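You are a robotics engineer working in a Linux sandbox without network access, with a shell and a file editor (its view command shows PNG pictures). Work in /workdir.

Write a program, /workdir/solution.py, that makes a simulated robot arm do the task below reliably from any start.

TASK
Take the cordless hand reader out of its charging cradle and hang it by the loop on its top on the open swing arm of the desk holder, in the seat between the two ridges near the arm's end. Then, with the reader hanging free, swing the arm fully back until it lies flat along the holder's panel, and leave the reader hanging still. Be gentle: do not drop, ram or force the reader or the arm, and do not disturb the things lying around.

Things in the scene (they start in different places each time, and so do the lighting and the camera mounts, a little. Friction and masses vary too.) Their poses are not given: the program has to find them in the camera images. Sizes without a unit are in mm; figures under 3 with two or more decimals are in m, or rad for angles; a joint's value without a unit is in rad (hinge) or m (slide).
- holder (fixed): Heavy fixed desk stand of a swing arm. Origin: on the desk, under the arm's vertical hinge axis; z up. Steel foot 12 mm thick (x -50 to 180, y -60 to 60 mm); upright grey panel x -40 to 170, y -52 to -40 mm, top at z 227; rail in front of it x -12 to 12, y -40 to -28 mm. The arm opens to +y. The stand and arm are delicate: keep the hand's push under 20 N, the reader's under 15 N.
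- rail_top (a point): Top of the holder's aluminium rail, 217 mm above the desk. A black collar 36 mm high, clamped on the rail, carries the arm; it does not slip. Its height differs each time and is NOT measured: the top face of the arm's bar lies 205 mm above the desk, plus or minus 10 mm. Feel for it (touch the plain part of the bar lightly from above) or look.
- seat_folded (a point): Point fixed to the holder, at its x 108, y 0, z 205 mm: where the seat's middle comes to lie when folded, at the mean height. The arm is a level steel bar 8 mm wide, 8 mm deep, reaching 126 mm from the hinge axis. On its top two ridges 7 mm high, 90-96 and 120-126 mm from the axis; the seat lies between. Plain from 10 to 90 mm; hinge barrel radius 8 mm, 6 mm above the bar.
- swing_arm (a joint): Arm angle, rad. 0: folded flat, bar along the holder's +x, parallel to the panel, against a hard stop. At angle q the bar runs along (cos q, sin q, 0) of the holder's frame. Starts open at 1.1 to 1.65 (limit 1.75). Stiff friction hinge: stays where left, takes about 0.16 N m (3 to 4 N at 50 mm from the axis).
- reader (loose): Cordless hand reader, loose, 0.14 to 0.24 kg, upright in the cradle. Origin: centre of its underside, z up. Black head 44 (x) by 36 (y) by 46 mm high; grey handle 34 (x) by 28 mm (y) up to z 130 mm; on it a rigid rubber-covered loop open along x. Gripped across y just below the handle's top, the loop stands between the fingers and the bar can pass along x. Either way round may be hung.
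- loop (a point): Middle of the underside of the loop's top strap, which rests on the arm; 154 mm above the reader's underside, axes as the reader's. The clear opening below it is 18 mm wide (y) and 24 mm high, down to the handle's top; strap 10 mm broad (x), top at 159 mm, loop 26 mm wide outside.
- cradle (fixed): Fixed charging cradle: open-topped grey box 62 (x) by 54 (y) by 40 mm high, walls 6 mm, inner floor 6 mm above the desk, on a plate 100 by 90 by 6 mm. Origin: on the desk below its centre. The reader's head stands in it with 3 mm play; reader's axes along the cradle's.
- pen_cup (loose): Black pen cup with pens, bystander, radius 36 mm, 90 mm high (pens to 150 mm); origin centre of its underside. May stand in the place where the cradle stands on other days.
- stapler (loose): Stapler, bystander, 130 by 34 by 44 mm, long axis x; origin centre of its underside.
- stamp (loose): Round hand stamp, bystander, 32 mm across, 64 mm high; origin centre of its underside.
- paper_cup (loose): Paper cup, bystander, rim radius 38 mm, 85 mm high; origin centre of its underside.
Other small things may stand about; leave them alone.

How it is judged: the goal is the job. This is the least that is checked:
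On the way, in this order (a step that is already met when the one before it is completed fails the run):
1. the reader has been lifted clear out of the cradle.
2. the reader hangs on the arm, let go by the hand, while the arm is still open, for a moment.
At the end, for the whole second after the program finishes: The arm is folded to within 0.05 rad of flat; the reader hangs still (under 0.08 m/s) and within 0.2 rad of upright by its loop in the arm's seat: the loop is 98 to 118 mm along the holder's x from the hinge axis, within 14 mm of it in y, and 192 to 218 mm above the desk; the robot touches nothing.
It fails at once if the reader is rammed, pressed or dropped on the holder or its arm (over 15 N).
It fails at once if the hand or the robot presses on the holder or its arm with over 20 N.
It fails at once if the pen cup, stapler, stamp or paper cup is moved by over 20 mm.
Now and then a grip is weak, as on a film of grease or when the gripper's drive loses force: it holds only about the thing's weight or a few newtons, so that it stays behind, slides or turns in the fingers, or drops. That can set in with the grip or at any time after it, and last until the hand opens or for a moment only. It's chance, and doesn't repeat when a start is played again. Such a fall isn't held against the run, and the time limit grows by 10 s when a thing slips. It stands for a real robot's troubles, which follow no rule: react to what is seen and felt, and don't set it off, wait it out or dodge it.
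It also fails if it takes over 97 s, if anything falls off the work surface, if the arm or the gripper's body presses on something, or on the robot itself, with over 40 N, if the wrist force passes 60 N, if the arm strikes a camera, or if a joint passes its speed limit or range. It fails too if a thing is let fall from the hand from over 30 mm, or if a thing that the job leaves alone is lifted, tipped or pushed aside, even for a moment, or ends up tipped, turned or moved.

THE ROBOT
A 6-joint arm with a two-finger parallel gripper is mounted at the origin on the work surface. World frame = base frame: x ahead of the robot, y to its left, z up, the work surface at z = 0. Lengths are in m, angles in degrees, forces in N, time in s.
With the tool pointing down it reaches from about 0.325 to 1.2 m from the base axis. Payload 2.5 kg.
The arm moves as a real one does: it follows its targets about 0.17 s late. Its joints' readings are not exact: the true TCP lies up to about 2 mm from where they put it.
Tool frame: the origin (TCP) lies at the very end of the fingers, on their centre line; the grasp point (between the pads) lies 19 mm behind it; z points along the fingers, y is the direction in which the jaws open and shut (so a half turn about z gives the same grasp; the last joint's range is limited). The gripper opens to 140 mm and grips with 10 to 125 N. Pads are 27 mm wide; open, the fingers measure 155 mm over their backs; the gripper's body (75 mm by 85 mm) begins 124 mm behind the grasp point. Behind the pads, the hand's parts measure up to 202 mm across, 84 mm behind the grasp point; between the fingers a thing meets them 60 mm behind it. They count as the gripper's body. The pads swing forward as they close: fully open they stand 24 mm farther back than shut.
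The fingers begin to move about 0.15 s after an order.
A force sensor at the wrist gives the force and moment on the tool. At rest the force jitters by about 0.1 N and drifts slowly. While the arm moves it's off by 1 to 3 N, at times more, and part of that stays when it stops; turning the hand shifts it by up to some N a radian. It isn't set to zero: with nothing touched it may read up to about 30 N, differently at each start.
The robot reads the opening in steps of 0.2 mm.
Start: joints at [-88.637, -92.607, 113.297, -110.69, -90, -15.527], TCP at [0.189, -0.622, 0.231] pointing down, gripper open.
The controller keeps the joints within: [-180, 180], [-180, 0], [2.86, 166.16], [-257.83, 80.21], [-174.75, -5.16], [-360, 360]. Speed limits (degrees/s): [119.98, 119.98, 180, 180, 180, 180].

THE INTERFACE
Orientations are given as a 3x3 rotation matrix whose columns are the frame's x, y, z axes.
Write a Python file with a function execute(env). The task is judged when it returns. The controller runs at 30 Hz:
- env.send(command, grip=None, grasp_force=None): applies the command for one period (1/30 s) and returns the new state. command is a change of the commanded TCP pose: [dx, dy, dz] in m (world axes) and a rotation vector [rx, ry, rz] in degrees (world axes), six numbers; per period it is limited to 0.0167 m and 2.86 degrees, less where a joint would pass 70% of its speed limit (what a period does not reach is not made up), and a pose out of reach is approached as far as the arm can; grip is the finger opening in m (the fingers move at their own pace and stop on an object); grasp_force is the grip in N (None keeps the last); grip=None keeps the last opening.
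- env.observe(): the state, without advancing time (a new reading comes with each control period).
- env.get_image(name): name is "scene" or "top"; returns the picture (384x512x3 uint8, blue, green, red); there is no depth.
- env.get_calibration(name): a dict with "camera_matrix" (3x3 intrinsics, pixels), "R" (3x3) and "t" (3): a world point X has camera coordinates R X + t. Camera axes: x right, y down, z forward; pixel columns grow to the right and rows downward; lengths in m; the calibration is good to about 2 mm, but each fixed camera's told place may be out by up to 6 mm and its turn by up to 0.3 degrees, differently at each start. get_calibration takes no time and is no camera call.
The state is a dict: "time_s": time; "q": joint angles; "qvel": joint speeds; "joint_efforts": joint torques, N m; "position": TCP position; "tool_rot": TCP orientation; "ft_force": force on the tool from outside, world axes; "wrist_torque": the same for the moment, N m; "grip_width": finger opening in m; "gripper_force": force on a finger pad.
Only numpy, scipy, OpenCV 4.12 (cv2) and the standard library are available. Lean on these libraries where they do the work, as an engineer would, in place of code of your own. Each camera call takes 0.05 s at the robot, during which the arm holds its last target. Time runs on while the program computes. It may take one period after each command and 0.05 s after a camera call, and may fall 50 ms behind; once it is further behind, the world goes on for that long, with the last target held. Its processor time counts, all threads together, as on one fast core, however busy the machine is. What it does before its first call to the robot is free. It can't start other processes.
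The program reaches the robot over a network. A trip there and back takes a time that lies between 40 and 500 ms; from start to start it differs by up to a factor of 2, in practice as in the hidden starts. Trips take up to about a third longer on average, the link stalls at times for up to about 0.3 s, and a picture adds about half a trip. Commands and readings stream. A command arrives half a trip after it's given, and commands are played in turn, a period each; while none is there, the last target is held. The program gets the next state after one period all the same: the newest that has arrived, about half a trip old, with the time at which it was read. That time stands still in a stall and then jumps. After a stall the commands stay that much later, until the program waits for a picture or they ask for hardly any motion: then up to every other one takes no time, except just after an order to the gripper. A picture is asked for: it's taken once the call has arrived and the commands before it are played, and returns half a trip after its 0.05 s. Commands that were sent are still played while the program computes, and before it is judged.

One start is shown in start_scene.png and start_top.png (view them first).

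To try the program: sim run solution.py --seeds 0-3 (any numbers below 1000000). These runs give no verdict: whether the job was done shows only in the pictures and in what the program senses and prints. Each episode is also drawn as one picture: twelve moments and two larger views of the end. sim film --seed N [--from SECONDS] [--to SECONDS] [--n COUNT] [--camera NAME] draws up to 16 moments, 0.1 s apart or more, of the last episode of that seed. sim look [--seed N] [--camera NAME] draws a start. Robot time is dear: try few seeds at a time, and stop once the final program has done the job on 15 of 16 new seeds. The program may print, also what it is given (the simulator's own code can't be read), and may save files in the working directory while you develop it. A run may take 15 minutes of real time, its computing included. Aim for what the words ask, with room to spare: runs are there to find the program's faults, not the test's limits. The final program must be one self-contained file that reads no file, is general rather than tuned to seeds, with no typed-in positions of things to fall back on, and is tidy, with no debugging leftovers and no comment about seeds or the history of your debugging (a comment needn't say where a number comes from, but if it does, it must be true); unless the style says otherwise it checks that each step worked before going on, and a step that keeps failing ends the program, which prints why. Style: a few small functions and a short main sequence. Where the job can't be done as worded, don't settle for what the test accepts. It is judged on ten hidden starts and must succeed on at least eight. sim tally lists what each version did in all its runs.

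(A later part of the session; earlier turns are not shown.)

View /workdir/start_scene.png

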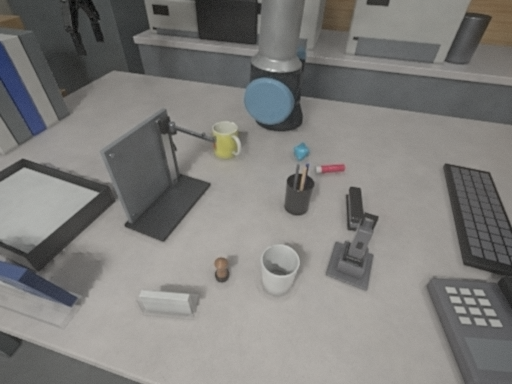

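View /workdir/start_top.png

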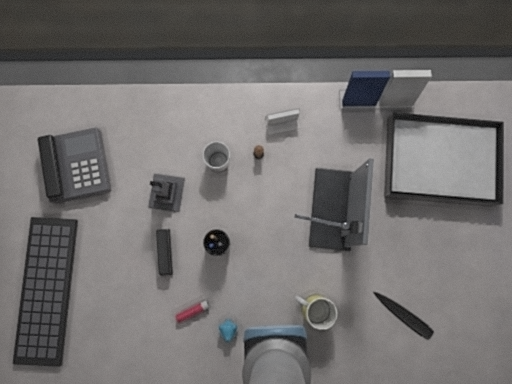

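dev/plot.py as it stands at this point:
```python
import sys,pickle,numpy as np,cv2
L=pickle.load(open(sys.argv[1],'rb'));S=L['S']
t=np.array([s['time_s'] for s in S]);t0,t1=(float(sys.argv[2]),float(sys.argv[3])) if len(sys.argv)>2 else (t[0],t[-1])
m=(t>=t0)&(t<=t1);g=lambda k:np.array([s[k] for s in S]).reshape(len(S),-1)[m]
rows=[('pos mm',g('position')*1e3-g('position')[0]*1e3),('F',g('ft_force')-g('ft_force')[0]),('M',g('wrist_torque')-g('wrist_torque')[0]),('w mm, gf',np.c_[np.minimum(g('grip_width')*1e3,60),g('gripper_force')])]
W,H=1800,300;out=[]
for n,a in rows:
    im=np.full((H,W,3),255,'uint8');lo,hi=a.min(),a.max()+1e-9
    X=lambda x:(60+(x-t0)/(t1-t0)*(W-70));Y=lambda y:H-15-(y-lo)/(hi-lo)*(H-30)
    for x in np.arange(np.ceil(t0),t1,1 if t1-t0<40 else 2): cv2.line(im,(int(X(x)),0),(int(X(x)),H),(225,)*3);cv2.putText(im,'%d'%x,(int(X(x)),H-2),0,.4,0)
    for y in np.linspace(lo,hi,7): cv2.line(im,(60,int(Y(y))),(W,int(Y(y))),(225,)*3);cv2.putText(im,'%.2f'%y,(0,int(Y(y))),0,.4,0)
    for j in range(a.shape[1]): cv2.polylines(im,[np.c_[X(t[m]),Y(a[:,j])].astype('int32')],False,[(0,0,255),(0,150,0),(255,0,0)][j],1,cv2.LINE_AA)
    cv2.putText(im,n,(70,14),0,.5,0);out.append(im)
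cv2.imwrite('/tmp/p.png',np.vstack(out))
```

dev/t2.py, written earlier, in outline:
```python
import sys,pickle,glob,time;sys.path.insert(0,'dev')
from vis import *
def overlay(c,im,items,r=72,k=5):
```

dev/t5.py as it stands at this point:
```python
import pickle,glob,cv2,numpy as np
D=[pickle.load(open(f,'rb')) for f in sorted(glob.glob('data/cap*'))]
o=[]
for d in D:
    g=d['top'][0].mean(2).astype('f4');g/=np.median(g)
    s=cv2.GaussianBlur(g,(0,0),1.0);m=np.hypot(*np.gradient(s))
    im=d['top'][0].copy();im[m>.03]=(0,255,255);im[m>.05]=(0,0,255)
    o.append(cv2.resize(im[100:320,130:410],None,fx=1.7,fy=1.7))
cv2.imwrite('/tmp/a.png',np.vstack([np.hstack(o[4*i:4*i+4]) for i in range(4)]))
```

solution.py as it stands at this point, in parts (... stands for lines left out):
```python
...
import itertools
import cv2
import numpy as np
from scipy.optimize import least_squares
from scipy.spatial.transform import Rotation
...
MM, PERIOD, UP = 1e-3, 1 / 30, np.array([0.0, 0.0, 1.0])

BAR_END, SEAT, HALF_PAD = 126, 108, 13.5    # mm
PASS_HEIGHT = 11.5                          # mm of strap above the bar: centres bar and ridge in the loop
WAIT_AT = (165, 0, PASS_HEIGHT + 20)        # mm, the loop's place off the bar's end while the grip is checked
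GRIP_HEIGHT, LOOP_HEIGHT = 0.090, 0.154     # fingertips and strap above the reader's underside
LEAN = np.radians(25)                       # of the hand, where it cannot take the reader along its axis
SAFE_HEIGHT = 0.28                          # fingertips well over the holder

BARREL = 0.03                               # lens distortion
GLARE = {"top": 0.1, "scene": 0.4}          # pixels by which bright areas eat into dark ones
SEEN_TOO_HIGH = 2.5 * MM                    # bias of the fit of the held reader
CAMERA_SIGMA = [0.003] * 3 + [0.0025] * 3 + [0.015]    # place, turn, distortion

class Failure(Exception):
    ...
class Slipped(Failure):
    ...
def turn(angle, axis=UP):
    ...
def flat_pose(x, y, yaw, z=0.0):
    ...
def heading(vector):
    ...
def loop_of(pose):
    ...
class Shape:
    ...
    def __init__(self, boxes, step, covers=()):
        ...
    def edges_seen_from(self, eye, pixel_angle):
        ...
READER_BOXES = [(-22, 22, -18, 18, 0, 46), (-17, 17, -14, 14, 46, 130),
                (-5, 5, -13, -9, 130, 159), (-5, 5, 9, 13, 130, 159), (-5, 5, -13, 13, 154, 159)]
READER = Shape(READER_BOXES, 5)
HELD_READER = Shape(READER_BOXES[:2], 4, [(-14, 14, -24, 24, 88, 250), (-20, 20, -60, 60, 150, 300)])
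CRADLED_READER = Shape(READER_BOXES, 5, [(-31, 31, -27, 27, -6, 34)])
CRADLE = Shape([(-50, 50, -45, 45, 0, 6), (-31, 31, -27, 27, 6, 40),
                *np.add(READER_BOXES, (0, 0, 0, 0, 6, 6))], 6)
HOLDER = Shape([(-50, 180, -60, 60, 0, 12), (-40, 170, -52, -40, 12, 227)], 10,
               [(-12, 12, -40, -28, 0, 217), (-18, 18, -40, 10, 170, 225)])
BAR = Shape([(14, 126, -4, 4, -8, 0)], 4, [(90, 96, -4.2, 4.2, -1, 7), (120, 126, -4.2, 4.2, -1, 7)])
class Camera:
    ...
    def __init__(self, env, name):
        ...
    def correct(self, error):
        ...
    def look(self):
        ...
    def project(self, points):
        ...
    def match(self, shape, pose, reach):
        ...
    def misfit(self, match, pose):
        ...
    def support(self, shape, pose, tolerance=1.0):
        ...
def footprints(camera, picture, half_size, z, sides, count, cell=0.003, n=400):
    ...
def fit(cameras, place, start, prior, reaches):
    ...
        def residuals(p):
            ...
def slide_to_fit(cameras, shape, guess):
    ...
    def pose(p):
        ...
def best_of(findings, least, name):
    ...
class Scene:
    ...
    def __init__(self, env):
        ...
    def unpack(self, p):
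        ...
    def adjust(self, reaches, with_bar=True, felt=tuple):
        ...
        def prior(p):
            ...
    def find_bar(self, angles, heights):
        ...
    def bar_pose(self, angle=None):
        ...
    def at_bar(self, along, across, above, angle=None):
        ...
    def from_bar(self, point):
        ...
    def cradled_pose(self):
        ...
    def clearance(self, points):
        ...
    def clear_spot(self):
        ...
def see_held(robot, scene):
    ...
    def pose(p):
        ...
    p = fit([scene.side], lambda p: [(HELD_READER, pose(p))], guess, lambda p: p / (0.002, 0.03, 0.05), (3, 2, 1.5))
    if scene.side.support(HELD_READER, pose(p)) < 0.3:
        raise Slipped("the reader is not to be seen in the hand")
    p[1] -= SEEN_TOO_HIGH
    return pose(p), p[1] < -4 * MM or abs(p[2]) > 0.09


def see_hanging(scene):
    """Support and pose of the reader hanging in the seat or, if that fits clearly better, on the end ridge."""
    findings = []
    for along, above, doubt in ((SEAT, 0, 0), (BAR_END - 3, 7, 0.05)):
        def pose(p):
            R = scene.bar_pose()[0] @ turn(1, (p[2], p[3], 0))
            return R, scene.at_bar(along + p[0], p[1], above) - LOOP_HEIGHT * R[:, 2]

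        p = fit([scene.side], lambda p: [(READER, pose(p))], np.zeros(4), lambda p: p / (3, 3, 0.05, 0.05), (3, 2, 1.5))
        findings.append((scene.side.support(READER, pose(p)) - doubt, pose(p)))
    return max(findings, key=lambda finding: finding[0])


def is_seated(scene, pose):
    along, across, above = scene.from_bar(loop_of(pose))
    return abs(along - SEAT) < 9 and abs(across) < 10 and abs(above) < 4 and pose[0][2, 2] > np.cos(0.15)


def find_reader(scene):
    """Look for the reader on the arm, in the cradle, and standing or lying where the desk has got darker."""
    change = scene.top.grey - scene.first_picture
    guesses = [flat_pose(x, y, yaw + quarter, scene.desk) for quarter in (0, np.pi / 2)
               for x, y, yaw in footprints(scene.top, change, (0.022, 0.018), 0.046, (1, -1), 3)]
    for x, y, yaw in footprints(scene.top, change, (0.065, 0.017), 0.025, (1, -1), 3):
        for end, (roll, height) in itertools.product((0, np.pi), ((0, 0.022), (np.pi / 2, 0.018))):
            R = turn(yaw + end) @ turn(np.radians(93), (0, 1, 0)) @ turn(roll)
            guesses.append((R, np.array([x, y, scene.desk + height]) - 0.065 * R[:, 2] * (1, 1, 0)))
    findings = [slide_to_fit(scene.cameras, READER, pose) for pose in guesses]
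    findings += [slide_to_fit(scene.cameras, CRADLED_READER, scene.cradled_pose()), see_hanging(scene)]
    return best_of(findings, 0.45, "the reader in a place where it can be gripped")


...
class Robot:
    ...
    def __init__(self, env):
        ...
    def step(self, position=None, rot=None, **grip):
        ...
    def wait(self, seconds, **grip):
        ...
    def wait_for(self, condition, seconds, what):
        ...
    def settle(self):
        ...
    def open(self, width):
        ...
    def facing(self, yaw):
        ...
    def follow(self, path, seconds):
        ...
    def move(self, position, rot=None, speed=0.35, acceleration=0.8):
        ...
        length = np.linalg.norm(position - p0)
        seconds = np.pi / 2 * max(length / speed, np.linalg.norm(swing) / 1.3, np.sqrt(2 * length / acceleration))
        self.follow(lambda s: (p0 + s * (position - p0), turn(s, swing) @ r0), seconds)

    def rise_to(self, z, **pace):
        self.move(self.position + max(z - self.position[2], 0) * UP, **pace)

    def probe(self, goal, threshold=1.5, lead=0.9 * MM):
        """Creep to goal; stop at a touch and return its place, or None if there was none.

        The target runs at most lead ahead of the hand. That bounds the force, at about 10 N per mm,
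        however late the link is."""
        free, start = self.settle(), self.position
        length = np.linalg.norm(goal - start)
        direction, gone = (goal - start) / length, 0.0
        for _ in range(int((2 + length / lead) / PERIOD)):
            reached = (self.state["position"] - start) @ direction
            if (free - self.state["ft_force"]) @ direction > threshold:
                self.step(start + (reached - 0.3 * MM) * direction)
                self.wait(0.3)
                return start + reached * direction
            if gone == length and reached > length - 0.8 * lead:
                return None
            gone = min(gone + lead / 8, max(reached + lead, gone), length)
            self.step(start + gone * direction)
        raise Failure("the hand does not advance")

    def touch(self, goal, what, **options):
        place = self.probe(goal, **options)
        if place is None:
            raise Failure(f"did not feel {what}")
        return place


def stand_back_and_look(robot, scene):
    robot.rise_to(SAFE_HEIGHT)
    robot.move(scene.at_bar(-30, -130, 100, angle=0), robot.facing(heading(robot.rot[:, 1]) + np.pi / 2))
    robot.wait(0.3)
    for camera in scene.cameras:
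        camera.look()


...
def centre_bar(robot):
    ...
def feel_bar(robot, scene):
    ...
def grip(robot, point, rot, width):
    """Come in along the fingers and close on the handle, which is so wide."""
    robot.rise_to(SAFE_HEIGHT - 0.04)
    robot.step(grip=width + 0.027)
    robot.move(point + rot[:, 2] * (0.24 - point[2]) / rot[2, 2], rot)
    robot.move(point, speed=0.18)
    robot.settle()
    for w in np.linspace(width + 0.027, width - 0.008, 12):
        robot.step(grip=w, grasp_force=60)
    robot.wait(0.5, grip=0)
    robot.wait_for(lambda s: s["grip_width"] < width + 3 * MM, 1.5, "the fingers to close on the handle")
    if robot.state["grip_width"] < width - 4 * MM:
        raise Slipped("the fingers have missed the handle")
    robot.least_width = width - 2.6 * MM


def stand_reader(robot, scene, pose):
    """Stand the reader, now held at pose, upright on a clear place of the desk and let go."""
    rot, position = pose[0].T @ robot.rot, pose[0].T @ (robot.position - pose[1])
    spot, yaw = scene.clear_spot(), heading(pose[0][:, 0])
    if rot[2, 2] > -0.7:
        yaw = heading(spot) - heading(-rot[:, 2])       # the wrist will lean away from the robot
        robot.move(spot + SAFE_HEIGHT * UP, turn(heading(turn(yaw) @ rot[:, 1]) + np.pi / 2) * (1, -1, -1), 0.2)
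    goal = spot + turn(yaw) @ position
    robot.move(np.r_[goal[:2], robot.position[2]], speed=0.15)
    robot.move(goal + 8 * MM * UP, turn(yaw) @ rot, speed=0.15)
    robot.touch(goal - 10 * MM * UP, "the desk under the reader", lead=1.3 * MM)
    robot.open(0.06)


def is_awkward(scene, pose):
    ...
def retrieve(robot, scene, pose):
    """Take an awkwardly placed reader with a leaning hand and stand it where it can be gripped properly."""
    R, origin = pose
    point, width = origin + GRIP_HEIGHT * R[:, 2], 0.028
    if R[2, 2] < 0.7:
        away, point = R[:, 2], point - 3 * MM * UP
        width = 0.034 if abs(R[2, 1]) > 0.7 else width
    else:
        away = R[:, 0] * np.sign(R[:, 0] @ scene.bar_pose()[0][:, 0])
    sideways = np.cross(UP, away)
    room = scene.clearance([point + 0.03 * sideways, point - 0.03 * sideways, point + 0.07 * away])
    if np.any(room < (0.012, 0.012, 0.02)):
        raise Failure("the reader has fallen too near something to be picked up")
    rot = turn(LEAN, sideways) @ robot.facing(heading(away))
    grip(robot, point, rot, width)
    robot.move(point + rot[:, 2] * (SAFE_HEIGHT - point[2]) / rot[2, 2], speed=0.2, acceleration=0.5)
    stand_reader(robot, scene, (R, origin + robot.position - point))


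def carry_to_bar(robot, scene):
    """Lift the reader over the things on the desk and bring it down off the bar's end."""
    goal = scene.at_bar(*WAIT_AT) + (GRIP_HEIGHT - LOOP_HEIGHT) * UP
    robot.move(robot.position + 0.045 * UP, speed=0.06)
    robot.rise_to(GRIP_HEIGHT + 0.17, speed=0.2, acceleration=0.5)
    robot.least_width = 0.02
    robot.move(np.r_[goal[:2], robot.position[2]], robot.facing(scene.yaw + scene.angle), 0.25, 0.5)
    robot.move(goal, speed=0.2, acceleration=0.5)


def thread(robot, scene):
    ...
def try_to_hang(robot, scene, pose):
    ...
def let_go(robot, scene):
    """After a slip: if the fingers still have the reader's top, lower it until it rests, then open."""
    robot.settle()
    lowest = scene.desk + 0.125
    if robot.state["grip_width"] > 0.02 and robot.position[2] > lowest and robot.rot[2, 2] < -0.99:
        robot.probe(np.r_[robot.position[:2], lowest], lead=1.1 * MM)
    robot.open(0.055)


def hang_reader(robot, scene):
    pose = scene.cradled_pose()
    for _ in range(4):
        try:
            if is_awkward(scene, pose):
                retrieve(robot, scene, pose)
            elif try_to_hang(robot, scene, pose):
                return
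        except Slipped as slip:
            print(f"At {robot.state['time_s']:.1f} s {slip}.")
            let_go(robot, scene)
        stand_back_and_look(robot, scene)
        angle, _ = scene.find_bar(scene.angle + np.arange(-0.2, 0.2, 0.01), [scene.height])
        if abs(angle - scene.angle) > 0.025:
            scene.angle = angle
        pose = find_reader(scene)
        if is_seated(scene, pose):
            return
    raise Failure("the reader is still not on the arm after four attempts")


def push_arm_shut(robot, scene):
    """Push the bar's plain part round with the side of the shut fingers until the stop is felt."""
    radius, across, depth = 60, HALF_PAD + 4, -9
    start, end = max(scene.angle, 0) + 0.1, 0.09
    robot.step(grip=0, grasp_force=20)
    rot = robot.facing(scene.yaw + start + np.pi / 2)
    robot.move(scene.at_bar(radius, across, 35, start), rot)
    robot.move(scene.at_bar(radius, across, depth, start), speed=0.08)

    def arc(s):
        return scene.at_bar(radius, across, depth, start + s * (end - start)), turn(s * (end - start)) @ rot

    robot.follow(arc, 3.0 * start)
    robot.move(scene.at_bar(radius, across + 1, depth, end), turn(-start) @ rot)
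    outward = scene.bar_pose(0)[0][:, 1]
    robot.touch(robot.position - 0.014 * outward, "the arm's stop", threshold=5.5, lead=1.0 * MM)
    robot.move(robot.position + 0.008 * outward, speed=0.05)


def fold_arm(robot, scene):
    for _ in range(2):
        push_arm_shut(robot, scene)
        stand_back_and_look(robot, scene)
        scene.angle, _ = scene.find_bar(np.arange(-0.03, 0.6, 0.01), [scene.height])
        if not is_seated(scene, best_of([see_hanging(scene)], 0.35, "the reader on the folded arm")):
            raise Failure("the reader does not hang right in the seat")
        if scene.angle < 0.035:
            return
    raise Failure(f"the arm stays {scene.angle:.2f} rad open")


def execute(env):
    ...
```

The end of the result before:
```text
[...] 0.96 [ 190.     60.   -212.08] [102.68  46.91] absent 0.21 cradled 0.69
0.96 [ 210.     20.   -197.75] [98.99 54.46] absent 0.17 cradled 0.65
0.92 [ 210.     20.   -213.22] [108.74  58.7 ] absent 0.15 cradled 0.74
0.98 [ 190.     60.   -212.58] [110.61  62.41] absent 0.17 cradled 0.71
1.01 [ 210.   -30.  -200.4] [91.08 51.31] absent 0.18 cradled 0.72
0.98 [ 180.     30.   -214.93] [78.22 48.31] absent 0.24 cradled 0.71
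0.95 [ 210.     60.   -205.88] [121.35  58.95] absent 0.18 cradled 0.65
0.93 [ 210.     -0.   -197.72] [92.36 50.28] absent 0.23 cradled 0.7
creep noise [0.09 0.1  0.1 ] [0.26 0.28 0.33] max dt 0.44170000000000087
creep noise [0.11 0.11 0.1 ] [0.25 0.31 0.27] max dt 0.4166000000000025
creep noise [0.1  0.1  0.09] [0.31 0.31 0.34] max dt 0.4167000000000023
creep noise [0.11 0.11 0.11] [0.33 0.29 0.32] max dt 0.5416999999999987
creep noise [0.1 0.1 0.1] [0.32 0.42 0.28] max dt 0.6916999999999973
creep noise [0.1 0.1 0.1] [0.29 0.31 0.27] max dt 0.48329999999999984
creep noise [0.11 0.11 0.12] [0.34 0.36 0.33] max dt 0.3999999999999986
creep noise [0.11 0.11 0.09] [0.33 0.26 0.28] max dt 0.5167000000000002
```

```bash
cd /workdir; sed -i 's/def probe(self, goal, threshold=1.5/def probe(self, goal, threshold=1.2/' solution.py
cat > dev/dbg.py <<'E'


import builtins
_env = None
def _trace(name, show):
    f = globals()[name]
    def g(*a, **k):
        t = _env.observe()['time_s']; r = f(*a, **k)
        print('  %5.1f-%5.1f %s' % (t, _env.observe()['time_s'], name), show(r, *a)); return r
    globals()[name] = g
_trace('see_held', lambda r, ro, sc: (r[1], (r[0][1] - ro.position) * 1e3, r[0][0][:, 2], round(sc.side.support(HELD_READER, r[0]), 2)))
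_trace('see_hanging', lambda r, sc: (round(r[0], 2), sc.from_bar(loop_of(r[1])), r[1][0][:, 2]))
_trace('find_reader', lambda r, sc: (r[1], r[0][:, 2], r[0][:, 0], [round(c.support(READER, r), 2) for c in sc.cameras]))
_trace('grip', lambda r, ro, *a: ro.state['grip_width'])
_trace('stand_reader', lambda r, ro, sc, p: (sc.clear_spot(), ro.state['q']))
for _n in ('feel_bar', 'let_go', 'push_arm_shut'): _trace(_n, lambda *a: '')
_ex0 = execute
def execute(env):
    global _env
    class W:
        t0 = None; grip = None; n = 0
        def send(s, c, **k):
            s.grip = k.get('grip', s.grip)
            if INJECT and s.t0 is not None:
                s.n += 1; a = round(INJECT[0] * 30); b = a + INJECT[1]
                if a <= s.n < b: k['grip'] = INJECT[2]
                elif s.n == b: k['grip'] = s.grip
            st = env.send(c, **k)
            if s.t0 is None and st['gripper_force'] > 40: s.t0 = 1
            return st
        def __getattr__(s, n): return getattr(env, n)
    _env = W(); _ex0(_env)
E
cat > dev/go.sh <<'E'
#!/bin/bash
# go.sh seeds inject
cd /workdir; (cat solution.py; echo "INJECT = $2"; cat dev/dbg.py dev/log.py) > dev/x.py; sim run dev/x.py --seeds $1
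E
chmod +x dev/go.sh; dev/go.sh 11 "(3.6,8,0.032)"; dev/go.sh 12 "(0.3,35,0.029)"; dev/go.sh 13 "(9,8,0.032)"
```

```text
seed 11: ran (31.61 s, 1.92 s of it while the program computed)
  peaks (forces smoothed over 0.04 s; joint_speed as a share of its limit): {'wrist_N': 6.58, 'joint_speed': 0.46}
  printed:
        1.3- 17.6 feel_bar 
       17.6- 22.1 grip 0.026335
    At 25.9 s the reader has slipped from the pads.
       25.9- 27.1 let_go 
       30.2- 30.2 see_hanging (0.16, array([108.1421,   2.9477,   0.    ]), array([0.0119, 0.0365, 0.9993]))
       29.5- 30.2 find_reader (array([-0.0293, -0.0034,  0.0218]), array([ 0.9986,  0.0013, -0.0523]), array([-0.0523, -0.0001, -0.9986]), [0.46, 0.39])
    Stopped: the reader has fallen too near something to be picked up.
    /workdir/data/log_223335580.pkl
seed 11 drawn, picture: /workdir/pics/film_28_11.png
1 run
seed 12: ran (83.33 s, 2.29 s of it while the program computed)
  peaks (forces smoothed over 0.04 s; joint_speed as a share of its limit): {'wrist_N': 10.52, 'joint_speed': 0.44}
  printed:
        1.5- 20.7 feel_bar 
       20.7- 25.5 grip 0.026564
    At 27.0 s the reader has slipped from the pads.
       27.0- 34.0 let_go 
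       39.3- 39.3 see_hanging (0.18, array([109.2493,   0.1865,   0.    ]), array([0.0019, 0.0048, 1.    ]))
       38.5- 39.3 find_reader (array([0.571 , 0.2925, 0.0052]), array([0., 0., 1.]), array([0.9492, 0.3146, 0.    ]), [0.69, 0.64])
       39.3- 44.9 grip 0.026564
       50.1- 51.2 see_held (False, array([ -1.3794,  -2.7357, -92.2672]), array([0.0104, 0.0206, 0.9997]), 0.57)
       68.0- 68.0 see_hanging (0.67, array([108.9946,  -0.4564,   0.    ]), array([0.0134, 0.0246, 0.9996]))
       68.0- 79.2 push_arm_shut 
       81.9- 81.9 see_hanging (0.54, array([108.3233,   1.6827,   0.    ]), array([0.0349, 0.0193, 0.9992]))
    Done: the reader is seen in the seat, the arm at 0.00 rad.
    /workdir/data/log_223400330.pkl
seed 12 drawn, picture: /workdir/pics/film_29_12.png
1 run
seed 13: ran (94.38 s, 3.39 s of it while the program computed)
  peaks (forces smoothed over 0.04 s; joint_speed as a share of its limit): {'wrist_N': 21.54, 'joint_speed': 0.45}
  printed:
        1.4- 20.6 feel_bar 
       20.6- 25.1 grip 0.026564
       29.6- 30.6 see_held (False, array([  1.0089,   1.6357, -86.6456]), array([0.0061, 0.0099, 0.9999]), 0.59)
    At 34.6 s the reader has slipped from the pads.
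       34.6- 35.6 let_go 
       39.2- 39.2 see_hanging (0.34, array([106.2051,   2.5192,   0.    ]), array([ 0.0371, -0.0218,  0.9991]))
       38.4- 39.2 find_reader (array([ 0.5519, -0.0368, -0.0008]), array([0., 0., 1.]), array([-0.4788, -0.8779,  0.    ]), [0.76, 0.67])
       39.2- 43.9 grip 0.026335
       45.6- 51.2 stand_reader (array([ 0.5828,  0.0114, -0.0008]), array([  -2.5387,  -82.6219,  120.227 , -116.0248, -112.3059,  118.363 ]))
       55.2- 55.2 see_hanging (0.22, array([124.3059,   2.9507,   7.    ]), array([ 0.0066, -0.0319,  0.9995]))
       54.4- 55.2 find_reader (array([ 0.5833,  0.0114, -0.0008]), array([0., 0., 1.]), array([-0.4186, -0.9082,  0.    ]), [0.83, 0.65])
       55.2- 59.6 grip 0.026564
       63.4- 64.3 see_held (False, array([  1.1359,   1.8414, -87.6813]), array([0.0073, 0.0118, 0.9999]), 0.58)
       80.2- 80.2 see_hanging (0.72, array([107.3673,  -0.4104,   0.    ]), array([0.0375, 0.0204, 0.9991]))
       80.2- 90.5 push_arm_shut 
       92.9- 92.9 see_hanging (0.67, array([105.0682,   1.6444,   0.    ]), array([0.0335, 0.0102, 0.9994]))
    Done: the reader is seen in the seat, the arm at 0.00 rad.
    /workdir/data/log_223470592.pkl
seed 13 drawn, picture: /workdir/pics/film_30_13.png
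1 run
```

View /workdir/pics/film_28_11.png

View /workdir/pics/film_30_13.png

```bash
cd /workdir; python3 dev/plot.py data/log_223470592.pkl 30 66; sim film --seed 11 --from 25.2 --to 27 --n 12
```

View /tmp/p.png

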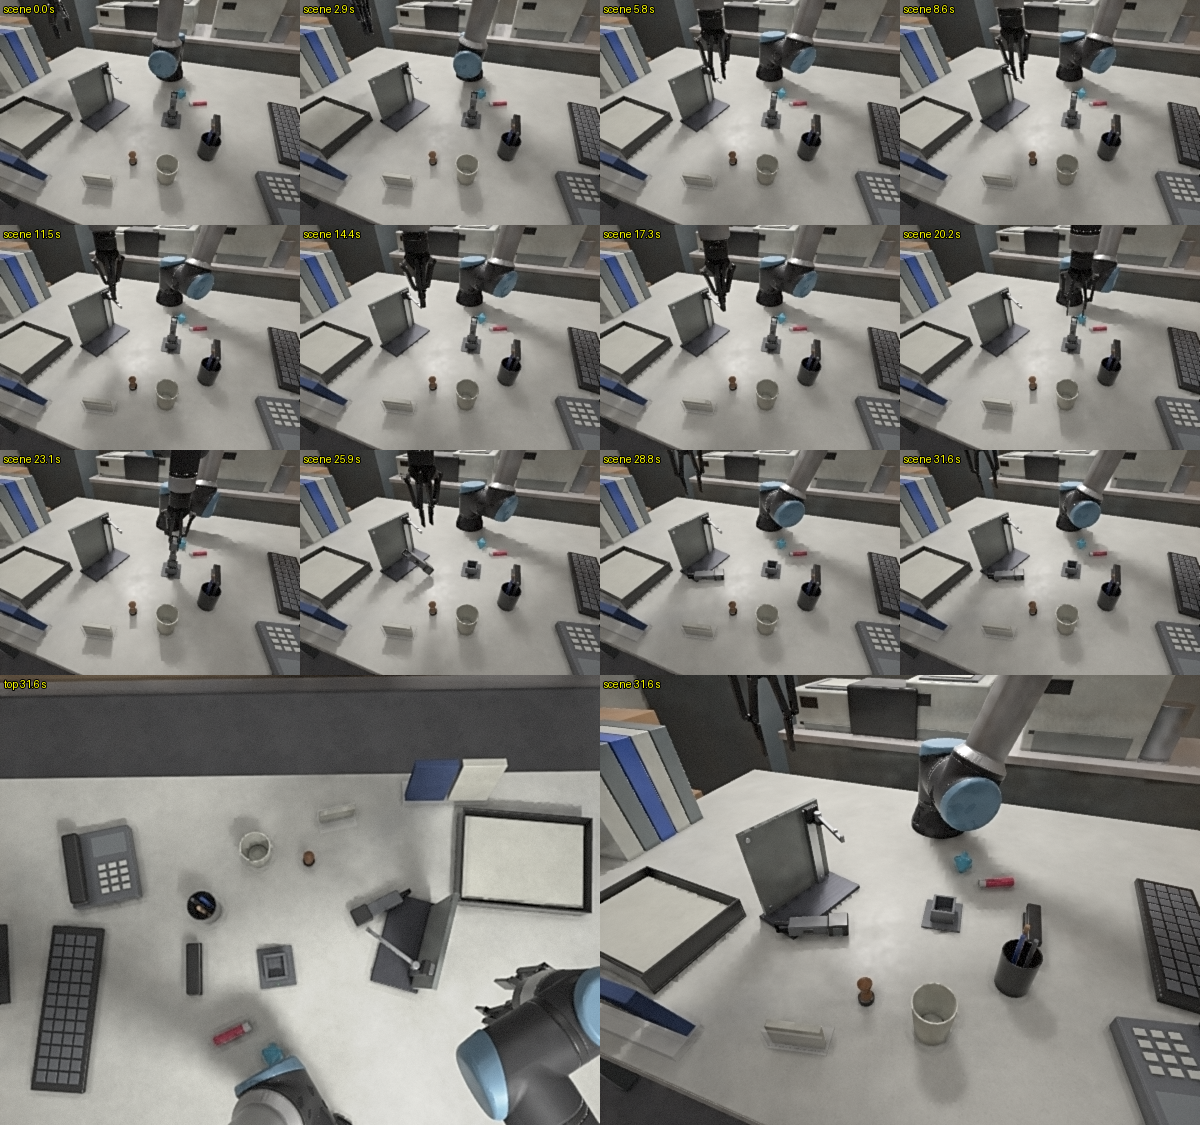

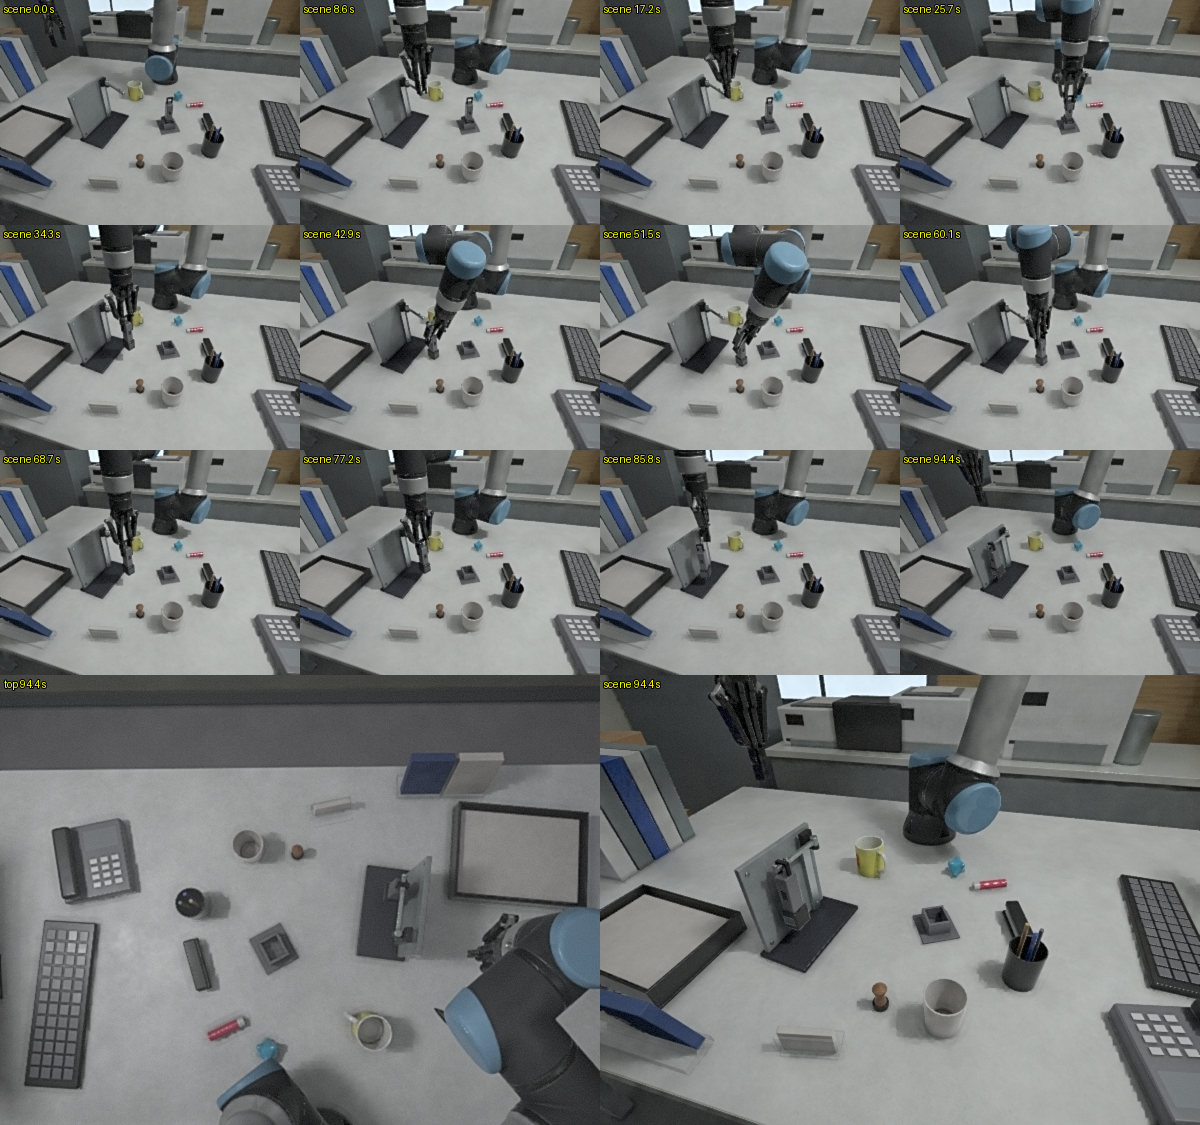

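```text
picture: /workdir/pics/part_0_11.png
```

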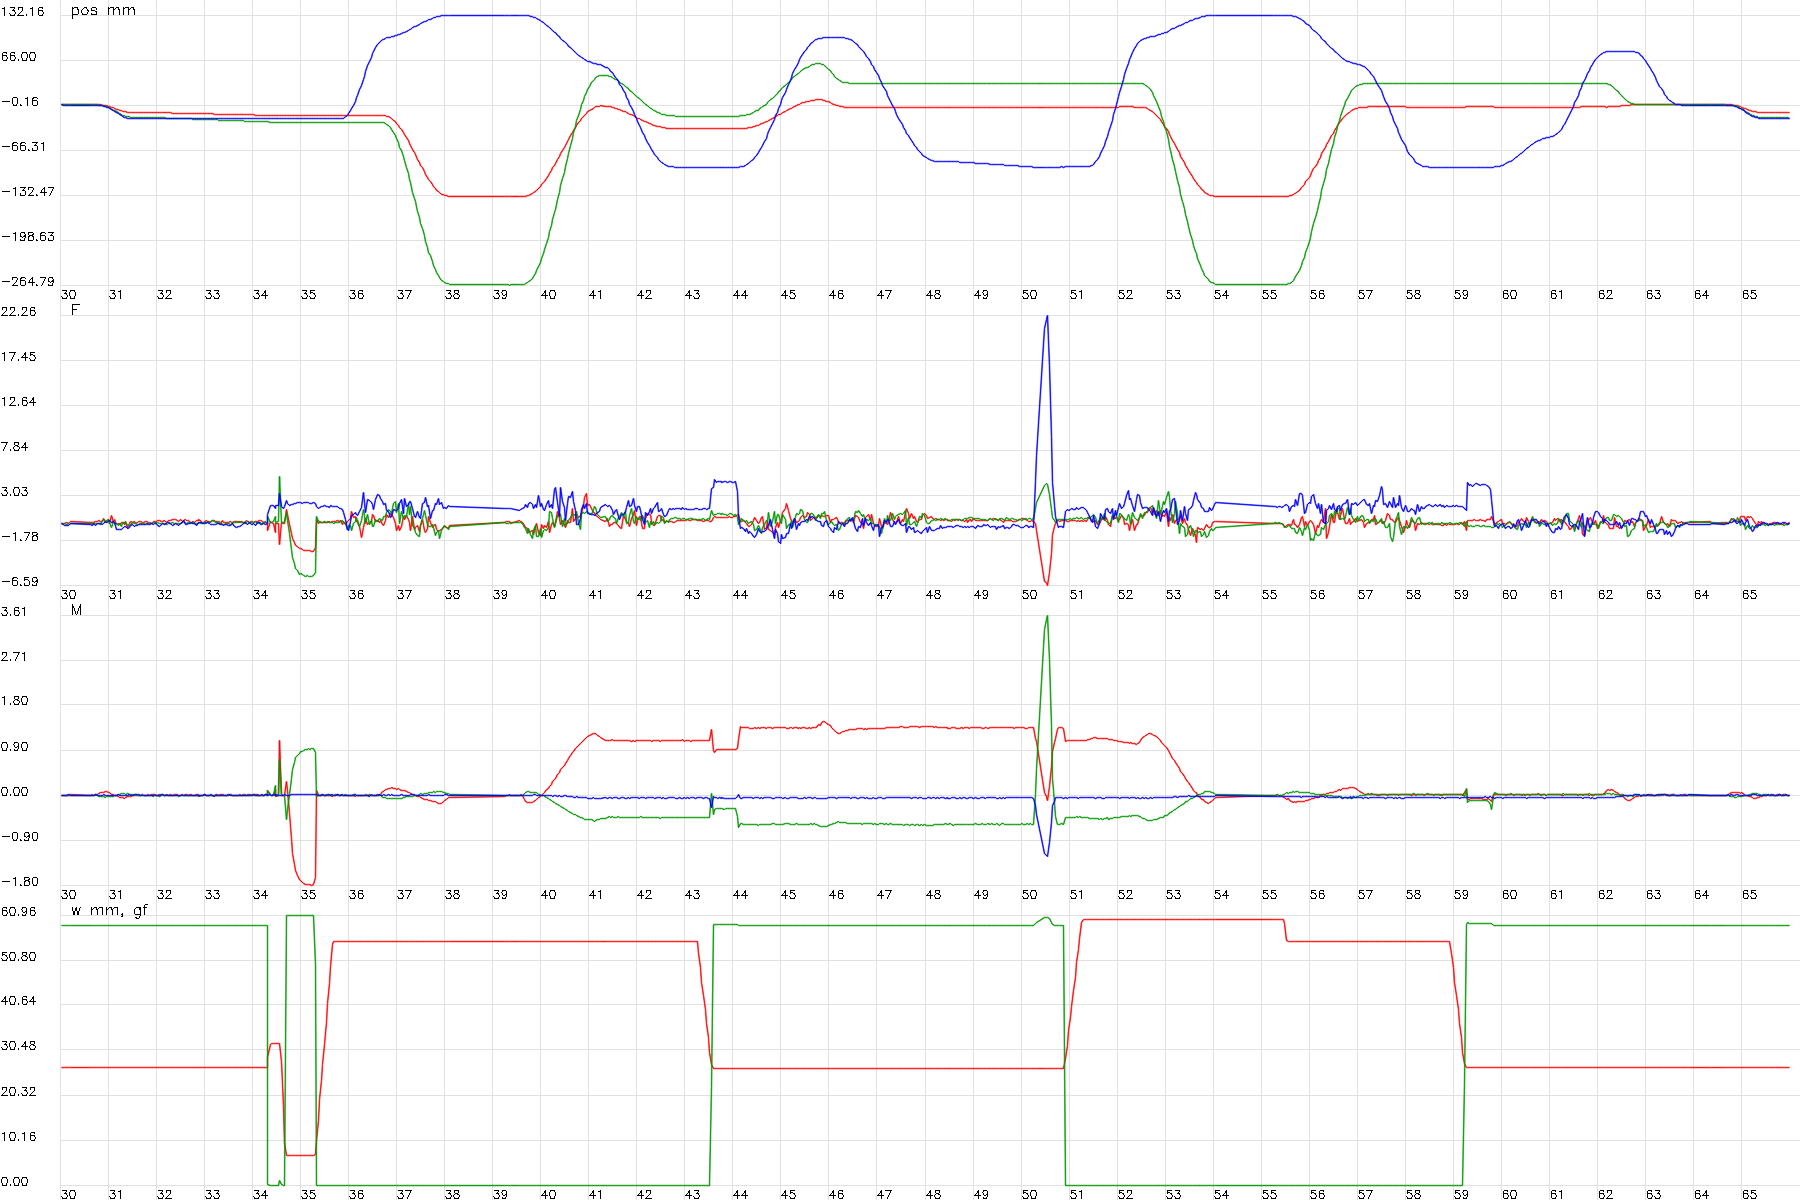

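```bash
cd /workdir; python3 - <<'E'
s=open('solution.py').read()
def rep(a,b):
    global s
    assert s.count(a)==1,a
    s=s.replace(a,b)
rep('''    for w in np.linspace(width + 0.027, width - 0.008, 12):
        robot.step(grip=w, grasp_force=60)
    robot.wait(0.5, grip=0)
''','''    for w in np.linspace(width + 0.027, EMPTY_WIDTH, 13):
        robot.step(grip=w, grasp_force=60)
    robot.wait(0.4)
''')
rep('''SAFE_HEIGHT = 0.28 ''','''EMPTY_WIDTH = 0.018                         # ordered for a grip: emptied fingers then cannot clamp the bar
SAFE_HEIGHT = 0.28 ''')
rep("robot.least_width = 0.02\n","robot.least_width = EMPTY_WIDTH + 3 * MM\n")
rep('''robot.state["grip_width"] > 0.02 and''','''robot.state["grip_width"] > EMPTY_WIDTH + 3 * MM and''')
rep(", lead=1.3 * MM)",")")
rep("lowest], lead=1.1 * MM)","lowest], lead=0.8 * MM)")
rep('''def find_reader(scene):
    """Look for the reader on the arm, in the cradle, and standing or lying where the desk has got darker."""
    change = scene.top.grey - scene.first_picture
''','''def find_reader(scene, near):
    """Look for the reader on the arm, in the cradle, and standing or lying where the desk has got darker."""
    middle = np.int32(scene.top.project(near[None] * (1, 1, 0))[0])
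    around = cv2.circle(np.zeros_like(scene.top.grey), middle, int(0.25 * scene.top.K[0, 0] / scene.top.eye[2]), 1, -1)
    change = (scene.top.grey - scene.first_picture) * around
''')
rep('''        stand_back_and_look(robot, scene)
        angle, _''','''        left_at = robot.position
        stand_back_and_look(robot, scene)
        angle, _''')
rep("find_reader(scene)\n","find_reader(scene, left_at)\n")
open('solution.py','w').write(s)
E
sed -i "s/lambda r, sc: (r\[1\], r\[0\]\[:, 2\]/lambda r, sc, n: (r[1], r[0][:, 2]/" dev/dbg.py
cat > dev/rf.py <<'E'
import sys,pickle;sys.path.insert(0,'.');sys.path.insert(0,'dev')
from t2 import overlay
from solution import *
import solution as S
np.set_printoptions(suppress=True, linewidth=200, precision=3, legacy='1.25')
ims=[]
for arg in sys.argv[1:]:
    f,k=arg.split(':');k=int(k);L=pickle.load(open(f,'rb'))
    class E:
        i=0;k=0
        def observe(s): return L['S'][max(s.i-1,0)]
        def send(s,c,**k): s.i+=1;return L['S'][s.i-1]
        def get_calibration(s,n): return L['cal'][n]
        def get_image(s,n): s.k+=1;return L['I'][s.k-1][1]
    e=E();sc=Scene(e);r=Robot(e);feel_bar(r,sc)
    k=[i for i,x in enumerate(L['I']) if x[0]=='top'][k];e.k=k
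    for c in sc.cameras:c.look()
    near=[s['position'] for s in L['S'] if s['gripper_force']>40 and s['time_s']<L['I'][k][2]['time_s']][-1]
    b=S.best_of
    def bo(F,*a):
        F=list(F)
        for s,p in sorted(F,key=lambda f:-f[0])[:4]: print(round(s,2),p[1],p[0][:,2],p[0][2])
        return b(F,0,'')
    S.best_of=bo;ps=find_reader(sc,near);S.best_of=b
    ims.append(np.vstack([overlay(c,L['I'][k+j][1].astype(float),[(READER,ps)],50,6) for j,c in enumerate(sc.cameras)]))
cv2.imwrite('/tmp/a.png',np.hstack(ims))
E
python3 dev/rf.py data/log_223335580.pkl:1;  dev/go.sh 14 "(3.0,8,0.032)"; dev/go.sh 15 "(3.3,8,0.032)"
```

View /tmp/a.png

```text
0.51 [ 0.553 -0.061  0.018] [ 0.409 -0.911 -0.052] [-0.     0.999 -0.052]
0.46 [ 0.554 -0.061  0.022] [ 0.411 -0.91  -0.052] [-0.999  0.    -0.052]
0.45 [0.451 0.117 0.006] [0. 0. 1.] [0. 0. 1.]
0.44 [ 0.569 -0.091 -0.   ] [0. 0. 1.] [0. 0. 1.]
seed 14: ran (56.03 s, 1.97 s of it while the program computed)
  peaks (forces smoothed over 0.04 s; joint_speed as a share of its limit): {'wrist_N': 6.77, 'joint_speed': 0.39}
  printed:
        1.5- 21.6 feel_bar 
       21.6- 26.7 grip 0.026564
    At 30.1 s the reader has slipped from the pads.
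       30.1- 31.5 let_go 
       35.4- 35.4 see_hanging (0.18, array([107.1466,   0.0003,   0.    ]), array([-0.0105,  0.017 ,  0.9998]))
       34.7- 35.4 find_reader (array([0.544 , 0.1294, 0.0216]), array([ 0.7369, -0.6739, -0.0523]), array([-0.0386,  0.0353, -0.9986]), [0.48, 0.31])
       35.4- 40.9 grip 0.025648
    Stopped: did not feel the desk under the reader.
    /workdir/data/log_223553867.pkl
seed 14 drawn, picture: /workdir/pics/film_31_14.png
1 run
seed 15: ran (34.08 s, 1.85 s of it while the program computed)
  peaks (forces smoothed over 0.04 s; joint_speed as a share of its limit): {'wrist_N': 5.16, 'joint_speed': 0.4}
  printed:
        1.3- 19.5 feel_bar 
       19.5- 24.3 grip 0.026564
    At 27.9 s the reader has slipped from the pads.
       27.9- 29.3 let_go 
       32.7- 32.7 see_hanging (0.22, array([107.4359,   0.4074,   0.    ]), array([ 0.0404, -0.0105,  0.9991]))
    Stopped: cannot see the reader in a place where it can be gripped.
    /workdir/data/log_223577255.pkl
seed 15 drawn, picture: /workdir/pics/film_32_15.png
1 run
```

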